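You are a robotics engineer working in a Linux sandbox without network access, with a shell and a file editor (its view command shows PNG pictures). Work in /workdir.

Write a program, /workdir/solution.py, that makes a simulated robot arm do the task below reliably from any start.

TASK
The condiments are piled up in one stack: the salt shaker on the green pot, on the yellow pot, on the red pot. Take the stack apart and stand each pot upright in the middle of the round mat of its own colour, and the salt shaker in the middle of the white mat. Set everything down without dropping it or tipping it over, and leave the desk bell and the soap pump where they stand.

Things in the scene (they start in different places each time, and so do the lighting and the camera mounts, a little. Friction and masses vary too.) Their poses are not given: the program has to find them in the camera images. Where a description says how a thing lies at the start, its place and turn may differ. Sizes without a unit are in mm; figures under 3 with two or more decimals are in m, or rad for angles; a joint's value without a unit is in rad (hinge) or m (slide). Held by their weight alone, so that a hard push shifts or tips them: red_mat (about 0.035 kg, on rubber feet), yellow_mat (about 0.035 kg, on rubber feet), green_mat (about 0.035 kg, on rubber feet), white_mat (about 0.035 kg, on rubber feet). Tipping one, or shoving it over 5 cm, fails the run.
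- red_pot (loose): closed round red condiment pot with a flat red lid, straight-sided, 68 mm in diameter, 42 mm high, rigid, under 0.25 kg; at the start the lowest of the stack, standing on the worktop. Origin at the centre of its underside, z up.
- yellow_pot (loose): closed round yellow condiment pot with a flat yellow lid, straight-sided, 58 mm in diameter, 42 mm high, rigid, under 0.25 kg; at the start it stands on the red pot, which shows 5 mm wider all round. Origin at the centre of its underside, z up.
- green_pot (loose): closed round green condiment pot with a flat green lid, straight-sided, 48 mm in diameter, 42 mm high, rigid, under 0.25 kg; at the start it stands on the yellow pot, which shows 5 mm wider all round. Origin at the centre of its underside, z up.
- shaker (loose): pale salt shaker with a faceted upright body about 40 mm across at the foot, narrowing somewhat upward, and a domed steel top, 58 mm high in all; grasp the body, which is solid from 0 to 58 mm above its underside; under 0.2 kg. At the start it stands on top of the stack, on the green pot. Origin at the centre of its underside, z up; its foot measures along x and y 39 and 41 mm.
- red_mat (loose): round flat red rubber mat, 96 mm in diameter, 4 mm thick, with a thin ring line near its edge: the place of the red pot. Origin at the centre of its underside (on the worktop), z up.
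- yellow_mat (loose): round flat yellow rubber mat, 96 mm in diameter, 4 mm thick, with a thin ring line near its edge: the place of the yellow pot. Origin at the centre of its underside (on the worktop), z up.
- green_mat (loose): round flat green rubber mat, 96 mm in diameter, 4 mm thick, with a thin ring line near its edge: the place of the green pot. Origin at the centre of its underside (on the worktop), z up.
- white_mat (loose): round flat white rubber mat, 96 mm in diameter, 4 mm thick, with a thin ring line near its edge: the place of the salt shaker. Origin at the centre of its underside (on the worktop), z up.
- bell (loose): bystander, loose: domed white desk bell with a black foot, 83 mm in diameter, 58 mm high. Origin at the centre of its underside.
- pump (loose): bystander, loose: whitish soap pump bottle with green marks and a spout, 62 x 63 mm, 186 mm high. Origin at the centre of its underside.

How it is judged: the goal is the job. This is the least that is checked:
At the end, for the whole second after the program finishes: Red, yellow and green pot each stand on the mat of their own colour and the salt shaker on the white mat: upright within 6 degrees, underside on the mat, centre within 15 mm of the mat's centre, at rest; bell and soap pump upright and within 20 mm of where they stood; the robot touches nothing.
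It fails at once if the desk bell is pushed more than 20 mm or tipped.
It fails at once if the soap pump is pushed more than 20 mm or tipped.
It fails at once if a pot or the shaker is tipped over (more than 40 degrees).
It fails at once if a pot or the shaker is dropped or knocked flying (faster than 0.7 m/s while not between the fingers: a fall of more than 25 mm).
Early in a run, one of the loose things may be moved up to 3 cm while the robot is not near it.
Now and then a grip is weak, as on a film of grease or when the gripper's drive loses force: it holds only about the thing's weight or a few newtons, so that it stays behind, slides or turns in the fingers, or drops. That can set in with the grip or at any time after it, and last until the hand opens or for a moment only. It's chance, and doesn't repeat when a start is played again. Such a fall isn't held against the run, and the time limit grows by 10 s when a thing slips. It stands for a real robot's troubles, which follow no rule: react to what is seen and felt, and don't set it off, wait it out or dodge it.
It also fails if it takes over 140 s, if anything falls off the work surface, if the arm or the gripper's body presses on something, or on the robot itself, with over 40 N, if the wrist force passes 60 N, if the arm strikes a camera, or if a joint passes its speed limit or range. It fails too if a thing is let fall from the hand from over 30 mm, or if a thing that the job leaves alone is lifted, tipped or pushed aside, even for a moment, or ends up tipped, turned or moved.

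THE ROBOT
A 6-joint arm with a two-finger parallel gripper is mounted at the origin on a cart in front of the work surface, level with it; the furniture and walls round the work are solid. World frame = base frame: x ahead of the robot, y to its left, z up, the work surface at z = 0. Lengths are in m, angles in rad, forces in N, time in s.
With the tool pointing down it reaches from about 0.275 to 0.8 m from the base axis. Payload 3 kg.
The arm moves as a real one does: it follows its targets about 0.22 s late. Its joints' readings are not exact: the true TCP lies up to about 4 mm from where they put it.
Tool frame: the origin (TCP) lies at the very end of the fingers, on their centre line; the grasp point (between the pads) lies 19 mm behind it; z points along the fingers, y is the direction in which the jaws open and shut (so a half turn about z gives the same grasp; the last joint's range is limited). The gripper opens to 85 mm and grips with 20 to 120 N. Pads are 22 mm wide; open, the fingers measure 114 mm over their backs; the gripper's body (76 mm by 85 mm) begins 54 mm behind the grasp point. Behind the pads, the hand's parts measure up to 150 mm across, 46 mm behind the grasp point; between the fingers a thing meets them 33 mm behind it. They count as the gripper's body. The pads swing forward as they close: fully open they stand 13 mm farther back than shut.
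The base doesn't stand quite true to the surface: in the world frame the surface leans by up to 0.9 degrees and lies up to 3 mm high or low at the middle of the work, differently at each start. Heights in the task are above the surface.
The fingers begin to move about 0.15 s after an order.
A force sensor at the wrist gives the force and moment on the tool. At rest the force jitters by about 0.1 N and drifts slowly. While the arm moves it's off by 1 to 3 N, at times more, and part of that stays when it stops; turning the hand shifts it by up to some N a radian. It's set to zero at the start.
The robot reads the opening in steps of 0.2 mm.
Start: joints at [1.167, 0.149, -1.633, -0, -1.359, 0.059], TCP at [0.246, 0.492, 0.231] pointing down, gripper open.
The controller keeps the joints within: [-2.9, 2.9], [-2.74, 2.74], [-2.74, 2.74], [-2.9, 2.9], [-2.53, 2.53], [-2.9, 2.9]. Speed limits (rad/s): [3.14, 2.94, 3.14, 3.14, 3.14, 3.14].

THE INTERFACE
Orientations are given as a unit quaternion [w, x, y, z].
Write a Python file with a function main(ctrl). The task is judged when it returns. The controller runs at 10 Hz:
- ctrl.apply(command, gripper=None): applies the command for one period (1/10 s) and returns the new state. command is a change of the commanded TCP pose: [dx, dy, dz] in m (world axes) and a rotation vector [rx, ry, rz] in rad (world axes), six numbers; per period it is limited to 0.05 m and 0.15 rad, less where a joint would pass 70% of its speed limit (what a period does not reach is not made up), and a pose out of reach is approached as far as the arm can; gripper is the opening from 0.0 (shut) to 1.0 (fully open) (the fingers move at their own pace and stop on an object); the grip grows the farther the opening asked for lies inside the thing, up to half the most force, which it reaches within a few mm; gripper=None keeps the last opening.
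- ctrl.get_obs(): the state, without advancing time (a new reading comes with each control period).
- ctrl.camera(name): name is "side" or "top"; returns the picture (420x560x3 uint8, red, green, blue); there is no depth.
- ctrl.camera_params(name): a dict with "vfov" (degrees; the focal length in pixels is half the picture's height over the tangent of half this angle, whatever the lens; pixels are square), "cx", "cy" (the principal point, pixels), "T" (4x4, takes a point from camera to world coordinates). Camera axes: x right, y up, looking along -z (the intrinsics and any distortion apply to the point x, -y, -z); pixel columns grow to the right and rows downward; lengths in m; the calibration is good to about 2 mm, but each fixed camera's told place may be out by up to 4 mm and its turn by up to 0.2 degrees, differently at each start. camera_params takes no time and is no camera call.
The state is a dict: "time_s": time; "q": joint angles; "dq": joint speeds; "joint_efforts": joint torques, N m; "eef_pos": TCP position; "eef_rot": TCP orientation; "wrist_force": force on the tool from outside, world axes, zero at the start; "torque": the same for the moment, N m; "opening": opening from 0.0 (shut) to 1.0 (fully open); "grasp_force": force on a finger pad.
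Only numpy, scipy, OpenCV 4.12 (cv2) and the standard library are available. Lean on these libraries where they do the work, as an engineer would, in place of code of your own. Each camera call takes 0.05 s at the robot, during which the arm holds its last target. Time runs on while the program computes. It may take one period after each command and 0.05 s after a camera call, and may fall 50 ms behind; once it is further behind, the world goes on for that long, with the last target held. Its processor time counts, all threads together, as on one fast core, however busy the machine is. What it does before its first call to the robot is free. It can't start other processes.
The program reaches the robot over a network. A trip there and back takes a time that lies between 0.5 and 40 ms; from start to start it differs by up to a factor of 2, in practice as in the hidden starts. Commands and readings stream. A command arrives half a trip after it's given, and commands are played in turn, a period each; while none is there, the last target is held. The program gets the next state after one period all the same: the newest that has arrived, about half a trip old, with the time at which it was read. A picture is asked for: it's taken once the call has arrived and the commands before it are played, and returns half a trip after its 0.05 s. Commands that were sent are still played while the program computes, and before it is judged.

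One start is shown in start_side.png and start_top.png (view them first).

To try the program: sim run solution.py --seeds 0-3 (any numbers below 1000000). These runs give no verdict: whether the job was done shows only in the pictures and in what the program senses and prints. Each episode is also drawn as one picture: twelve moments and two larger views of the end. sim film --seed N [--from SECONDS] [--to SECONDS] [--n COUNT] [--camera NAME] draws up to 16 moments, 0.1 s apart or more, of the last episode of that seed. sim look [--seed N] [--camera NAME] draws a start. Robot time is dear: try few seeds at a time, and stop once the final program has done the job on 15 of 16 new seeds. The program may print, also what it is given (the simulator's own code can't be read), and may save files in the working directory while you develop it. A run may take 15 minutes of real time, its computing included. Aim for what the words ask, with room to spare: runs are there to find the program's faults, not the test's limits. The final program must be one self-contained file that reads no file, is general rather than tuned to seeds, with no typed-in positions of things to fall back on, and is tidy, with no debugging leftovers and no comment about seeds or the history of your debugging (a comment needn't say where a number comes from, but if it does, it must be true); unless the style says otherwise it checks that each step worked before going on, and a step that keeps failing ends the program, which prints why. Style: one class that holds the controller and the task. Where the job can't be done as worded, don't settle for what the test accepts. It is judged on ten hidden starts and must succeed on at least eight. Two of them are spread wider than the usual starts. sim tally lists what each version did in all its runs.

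View /workdir/start_side.png

View /workdir/start_top.png

```bash
cd /workdir; ls -la; sim --help; sim run --help; sim look --help; python3 -c "import scipy,numpy;print(scipy.__version__,numpy.__version__)"; nproc
```

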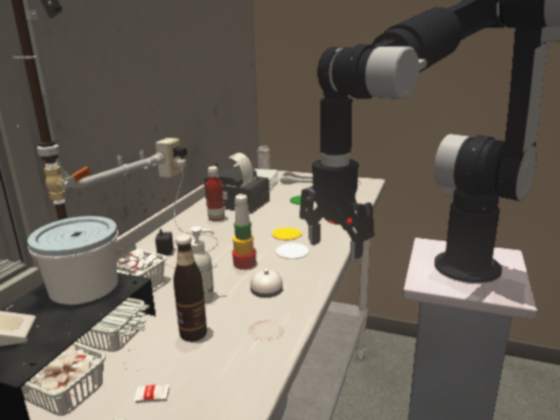

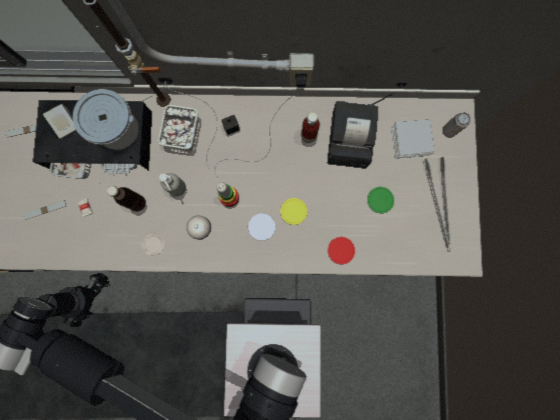

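```text
total 588
drwxr-xr-x  3 agent agent   4096 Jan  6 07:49 .
drwxr-xr-x 23 root  root    4096 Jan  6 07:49 ..
drwxr-xr-x  2 agent agent   4096 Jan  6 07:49 pics
-rw-r--r--  1 agent agent 241099 Jan  1  1970 start_side.png
-rw-r--r--  1 agent agent 346842 Jan  1  1970 start_top.png
usage: sim [-h] {run,look,film,tally} ...

positional arguments:
  {run,look,film,tally}

options:
  -h, --help            show this help message and exit
usage: sim run [-h] [--seeds SEEDS] [--film] program

positional arguments:
  program

options:
  -h, --help     show this help message and exit
  --seeds SEEDS
  --film
usage: sim look [-h] [--seed SEED] [--camera CAMERA]

options:
  -h, --help       show this help message and exit
  --seed SEED
  --camera CAMERA
1.16.1 2.3.5
4
```

```bash
cd /workdir; for s in 0 1 2; do sim look --seed $s; done; sim look --seed 3 --camera top; ls pics; sim film --help; sim tally
```

```text
picture: /workdir/pics/look_1.png
picture: /workdir/pics/look_2.png
picture: /workdir/pics/look_3.png
picture: /workdir/pics/look_4.png
look_1.png
look_2.png
look_3.png
look_4.png
usage: sim film [-h] [--seed SEED] [--from START] [--to STOP] [--n N]
                [--camera CAMERA]

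options:
  -h, --help       show this help message and exit
  --seed SEED
  --from START
  --to STOP
  --n N
  --camera CAMERA
no runs yet
```

View /workdir/pics/look_1.png

View /workdir/pics/look_2.png

View /workdir/pics/look_4.png

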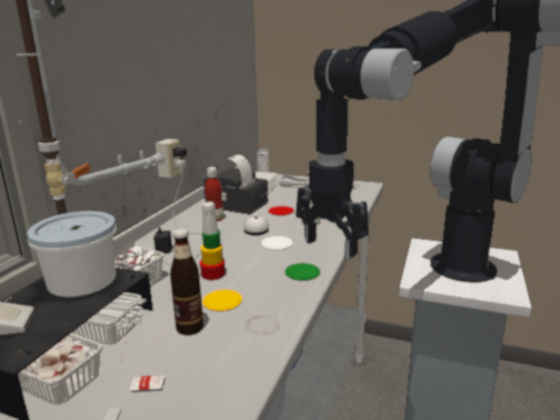

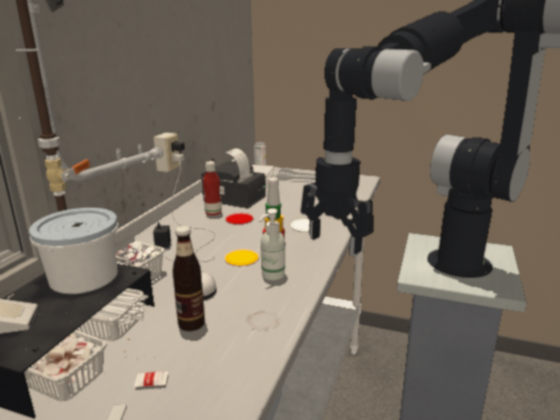

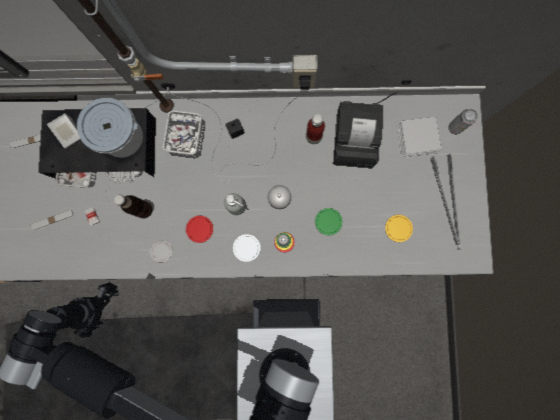

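```bash
cd /workdir; mkdir -p data; cat > cap.py <<'E'
import numpy as np, pickle, time
def main(ctrl):
    d={'obs':ctrl.get_obs()}
    for n in('top','side'):
        d[n]=[ctrl.camera(n) for _ in range(2)]; d[n+'_p']=ctrl.camera_params(n)
    print(d['obs'],d['top_p'],d['side_p'])
    pickle.dump(d,open('data/cap_%d.pkl'%int(time.time()*1000),'wb'))
E
time sim run cap.py --seeds 0-1; ls data
```

```text
seed 0: ran (1.6 s)
  peaks (forces smoothed over 0.04 s; joint_speed as a share of its limit): {'wrist_N': 0.02, 'joint_speed': 0.0}
  printed:
    {'time_s': 0.0, 'q': array([ 1.16688615e+00,  1.49603109e-01, -1.63351125e+00,  8.63185731e-05,
           -1.35949765e+00,  5.88574722e-02]), 'dq': array([ 0.00107546, -0.00058593, -0.00291426, -0.00093391, -0.00114474,
           -0.00021521]), 'joint_efforts': array([-4.18617034e-02, -3.49390632e+01,  2.01177625e+01, -7.24186369e-01,
           -2.15868688e-02,  1.19723600e-02]), 'eef_pos': array([0.24542494, 0.49194528, 0.23076749]), 'eef_rot': array([ 2.58662078e-04,  8.50424077e-01,  5.26097546e-01, -4.41188895e-04]), 'wrist_force': array([0., 0., 0.]), 'torque': array([-6.11647058e-05, -8.60606952e-04,  5.20590095e-04]), 'grasp_force': 0.0, 'opening': 0.9997189695550351} {'vfov': 54.5821796998915, 'cx': 285.8415370321334, 'cy': 211.49341665648794, 'T': array([[ 0.00405744,  0.99053998, -0.13716444,  0.37267514],
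           [-0.99997306,  0.00317991, -0.00661615, -0.01374512],
           [-0.00611739,  0.13718759,  0.9905262 ,  1.40384897],
           [ 0.        ,  0.        ,  0.        ,  1.        ]])} {'vfov': 48.97373120259722, 'cx': 281.5319378651496, 'cy': 205.62783146515557, 'T': array([[-0.93863579,  0.10539926, -0.3284111 ,  0.06617037],
           [-0.34447194, -0.33443802,  0.87720596,  1.21756014],
           [-0.0173763 ,  0.93650532,  0.35022258,  0.60194282],
           [ 0.        ,  0.        ,  0.        ,  1.        ]])}
seed 1: ran (1.59 s)
  peaks (forces smoothed over 0.04 s; joint_speed as a share of its limit): {'wrist_N': 0.02, 'joint_speed': 0.0}
  printed:
    {'time_s': 0.0, 'q': array([ 1.16691636e+00,  1.49613970e-01, -1.63354180e+00,  6.86208075e-05,
           -1.35949657e+00,  5.89097950e-02]), 'dq': array([-0.0001666 ,  0.00055651, -0.00155749, -0.00011301,  0.00155789,
            0.00241065]), 'joint_efforts': array([ -0.29222108, -25.19612466,  25.42967235,  -0.73778728,
             0.04078682,   0.02783965]), 'eef_pos': array([0.24541004, 0.49193857, 0.23074735]), 'eef_rot': array([ 2.77355848e-04,  8.50428907e-01,  5.26089718e-01, -4.52694679e-04]), 'wrist_force': array([0., 0., 0.]), 'torque': array([0.00997492, 0.00664957, 0.00375866]), 'grasp_force': 0.0, 'opening': 0.9997189695550351} {'vfov': 54.5821796998915, 'cx': 285.8415370321334, 'cy': 211.49341665648794, 'T': array([[-0.01919307,  0.99475425, -0.1004769 ,  0.39193742],
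           [-0.99979215, -0.01840435,  0.00877091, -0.01232127],
           [ 0.00687569,  0.10062436,  0.99490073,  1.39998311],
           [ 0.        ,  0.        ,  0.        ,  1.        ]])} {'vfov': 48.97373120259722, 'cx': 281.5319378651496, 'cy': 205.62783146515557, 'T': array([[-0.94391493,  0.12419044, -0.30594336,  0.09117327],
           [-0.33016357, -0.34355747,  0.8791816 ,  1.22824644],
           [ 0.00407683,  0.93088399,  0.36529219,  0.61625364],
           [ 0.        ,  0.        ,  0.        ,  1.        ]])}
2 run
cap_1799221880567.pkl
cap_1799221880646.pkl

real	0m4.909s
user	0m0.028s
sys	0m0.008s
```

```bash
cd /workdir; sed -i '/print/d' cap.py; sim run cap.py --seeds 2-15 | tail -3; cat > common.py <<'E'
import numpy as np, pickle, glob, cv2
def load(): return [pickle.load(open(f,'rb')) for f in sorted(glob.glob('data/cap_*.pkl'))]
def proj(p,P):
    T=p['T'];c=(np.asarray(P)-T[:3,3])@T[:3,:3];f=210/np.tan(np.radians(p['vfov'])/2)
    return np.stack([p['cx']+f*c[...,0]/-c[...,2],p['cy']-f*c[...,1]/-c[...,2]],-1)
E
python3 -c "
from common import *
D=load()
t=[cv2.resize(d['top'][0][85:290,90:460],None,fx=2,fy=2,interpolation=cv2.INTER_CUBIC) for d in D]
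for k in range(2):
  cv2.imwrite('m%d.png'%k,np.vstack([np.hstack(t[8*k+i:8*k+i+2]) for i in range(0,8,2)])[...,::-1])
t=[cv2.resize(d['side'][0][150:350,150:380],None,fx=2,fy=2,interpolation=cv2.INTER_CUBIC) for d in D]
cv2.imwrite('m2.png',np.vstack([np.hstack(t[i:i+4]) for i in range(0,16,4)])[...,::-1])
print([np.std(d['top'][0].astype(float)-d['top'][1]) for d in D])
"
```

View /workdir/m0.png

View /workdir/m1.png

View /workdir/m2.png

```text
seed 15: ran (1.57 s)
  peaks (forces smoothed over 0.04 s; joint_speed as a share of its limit): {'wrist_N': 0.02, 'joint_speed': 0.0}
14 run
[np.float64(2.4181019078456267), np.float64(2.2786177118716076), np.float64(2.365164954720543), np.float64(2.6061986451631705), np.float64(2.474057688619945), np.float64(2.362524785815666), np.float64(2.5636051325366105), np.float64(2.4571327295521317), np.float64(2.449794935211872), np.float64(2.714026821672732), np.float64(2.2263730169418805), np.float64(2.335477847033181), np.float64(2.475631077793316), np.float64(2.272323990393666), np.float64(2.3118611496422288), np.float64(2.4052455201900793)]
```

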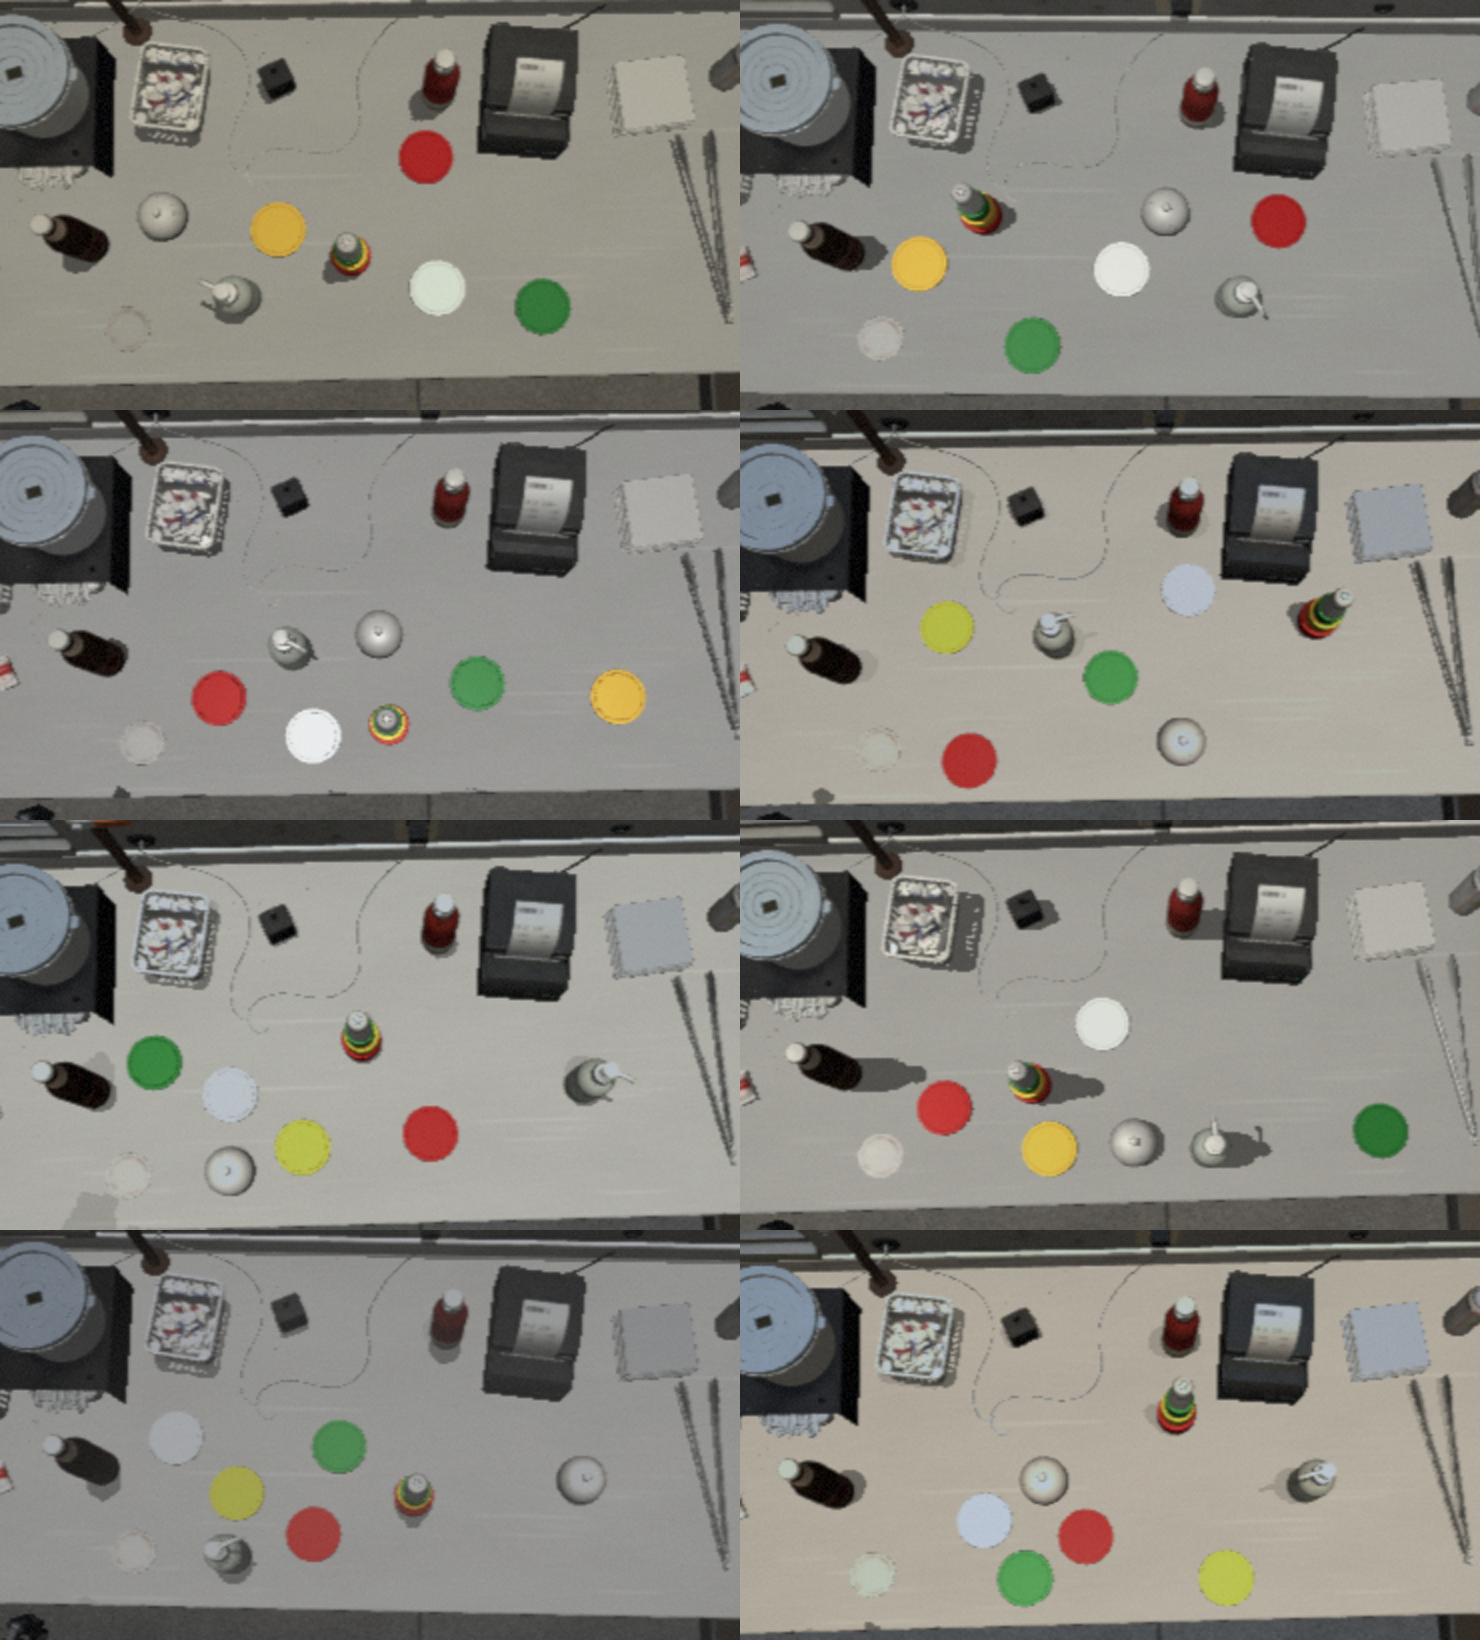

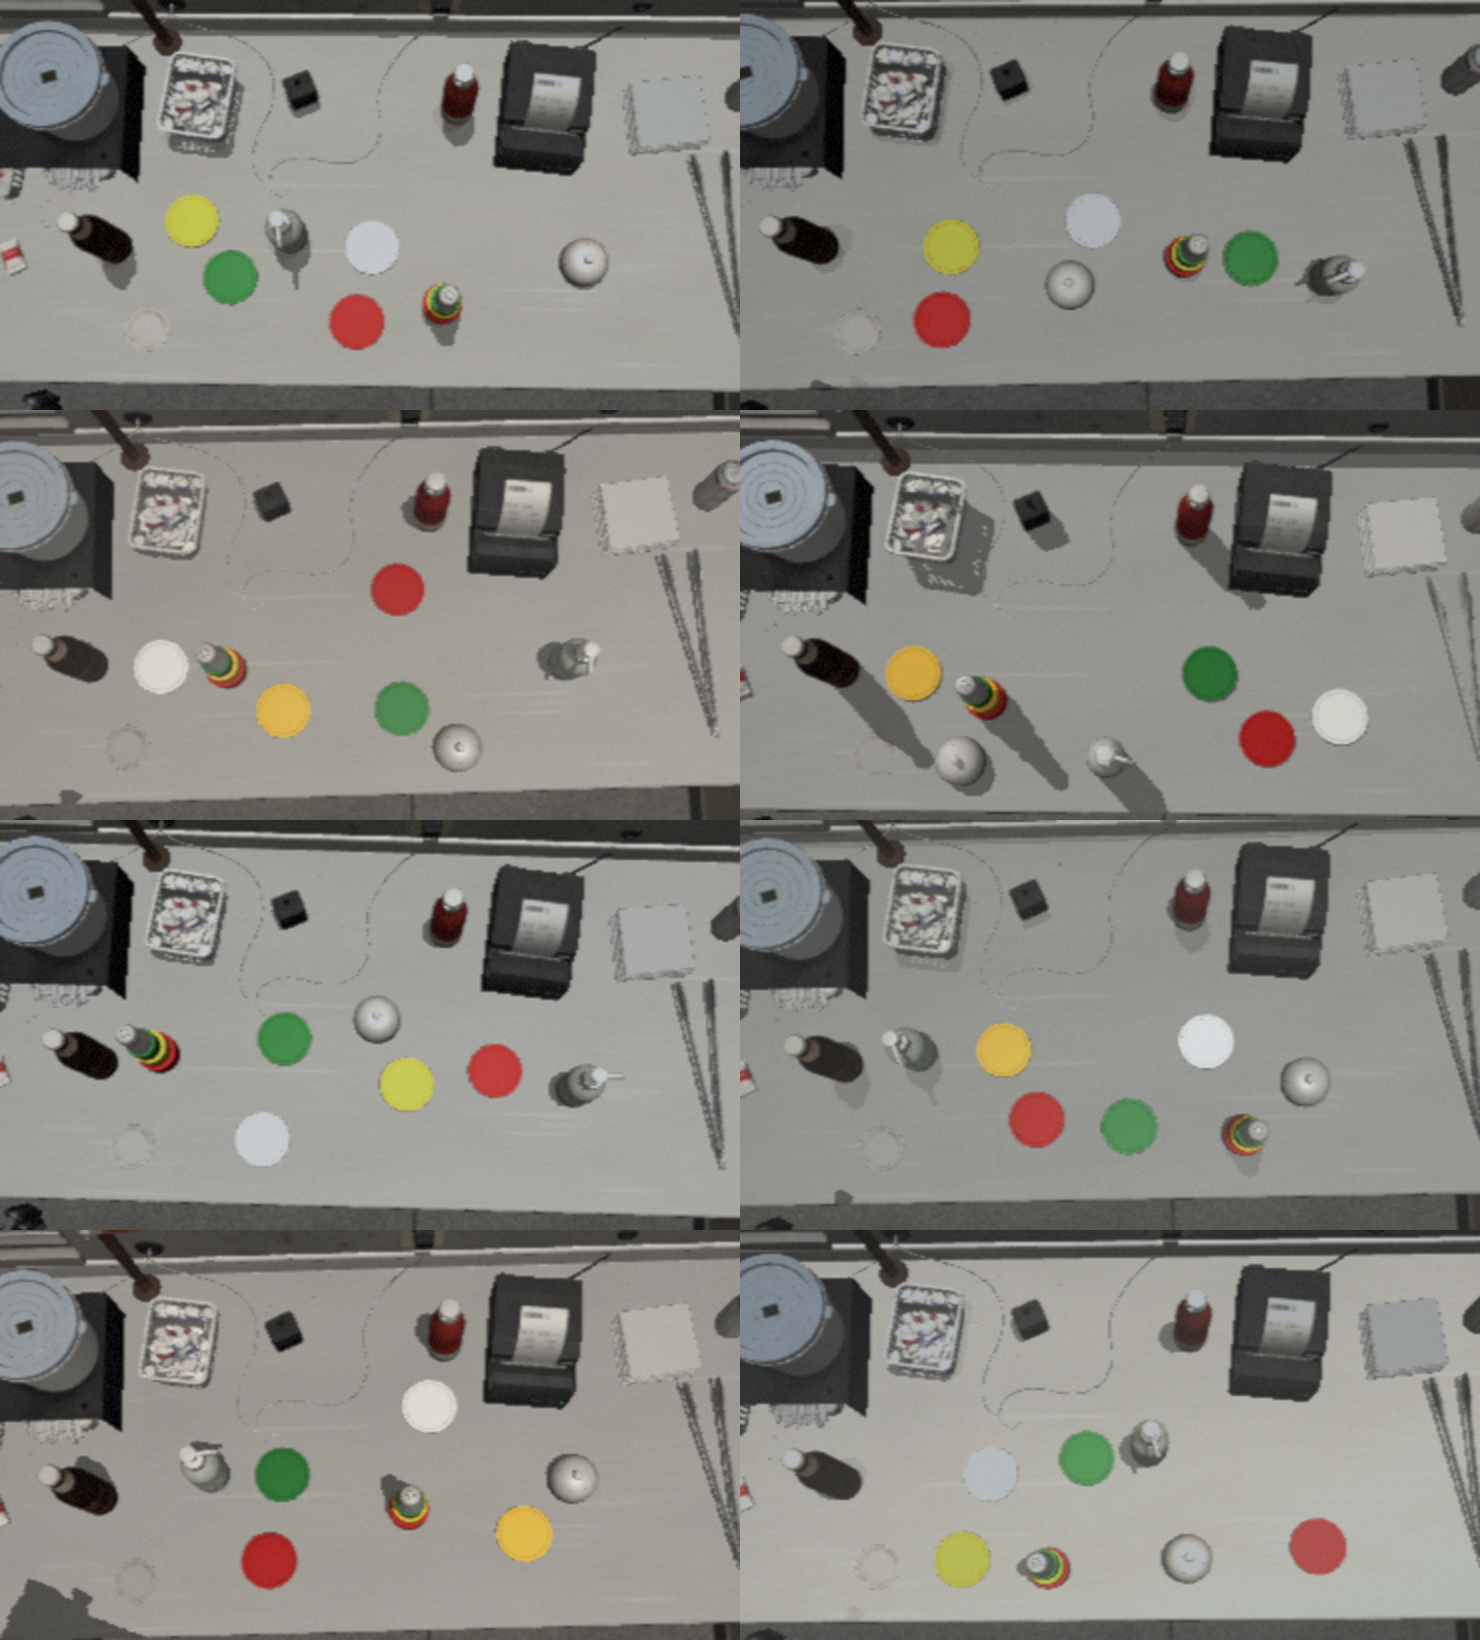

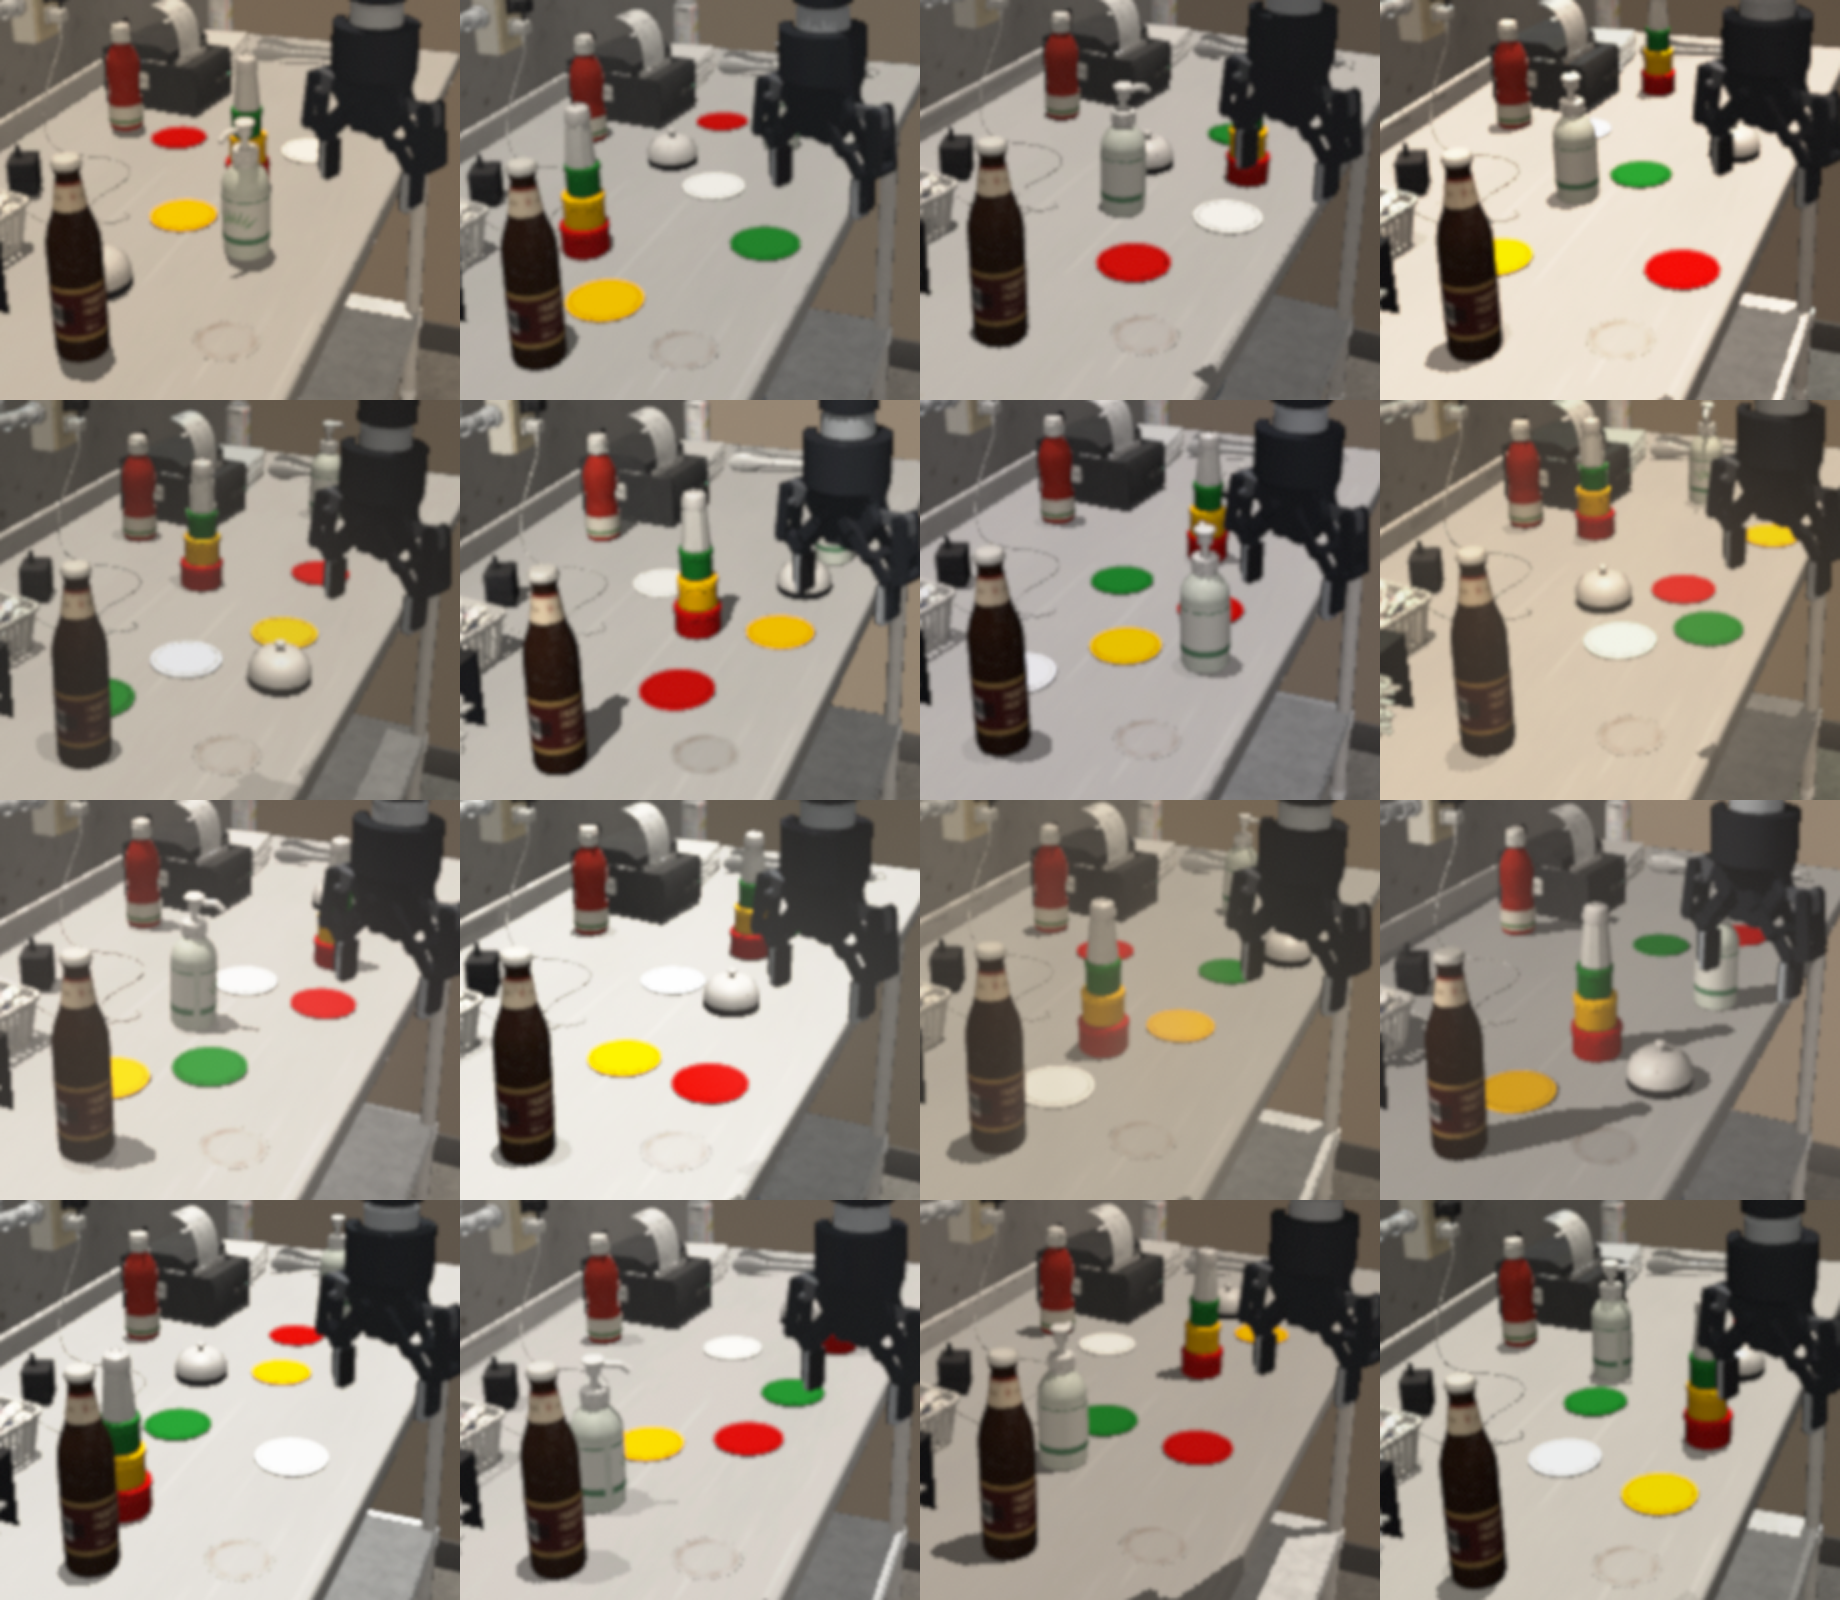

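```bash
cd /workdir; cat > t1.py <<'E'
from common import *
from scipy.optimize import least_squares
D=load()
out=[]
a=np.linspace(0,2*np.pi,60)
def back(p,uv,z):
    T=p['T'];f=210/np.tan(np.radians(p['vfov'])/2)
    d=T[:3,:3]@np.array([(uv[0]-p['cx'])/f,-(uv[1]-p['cy'])/f,-1]);return T[:3,3]+d*(z-T[2,3])/d[2]
for i,uv in [(5,(1016-740,1071-820)),(11,(965-740,685-410)),(1,(961-740,192)),(10,(207,652-410))]:
    d=D[i];P=back(d['top_p'],(uv[0]/2+90-.25,uv[1]/2+85-.25),.184);print(P)
    row=[]
    for n in('top','side'):
        im=np.mean(d[n],0).astype(np.uint8);c=proj(d[n+'_p'],[P[0],P[1],.09]).astype(int);S=10 if n=='top' else 6;h=300//S
        cr=cv2.resize(im[c[1]-h:c[1]+h,c[0]-h//2-5:c[0]+h//2+5],None,fx=S,fy=S,interpolation=cv2.INTER_CUBIC);raw=cr.copy()
        for r,z in[(.034,0),(.034,.042),(.029,.084),(.024,.126),(.012,.184)]:
            q=proj(d[n+'_p'],np.c_[P[0]+r*np.cos(a),P[1]+r*np.sin(a),z+0*a]);q=(q-[c[0]-h//2-5,c[1]-h]+.5)*S
            cv2.polylines(cr,[q.astype(np.int32)],True,(0,255,255),1)
        row+=[cr]
    out.append(np.hstack(row))
cv2.imwrite('m0.png',np.vstack([np.hstack(out[:2]),np.hstack(out[2:])])[...,::-1])
E
python3 t1.py
```

View /workdir/m0.png

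```text
[0.53398072 0.15980054 0.184     ]
[0.50567452 0.23573221 0.184     ]
[0.63577808 0.25684532 0.184     ]
[0.55415451 0.24783842 0.184     ]
```

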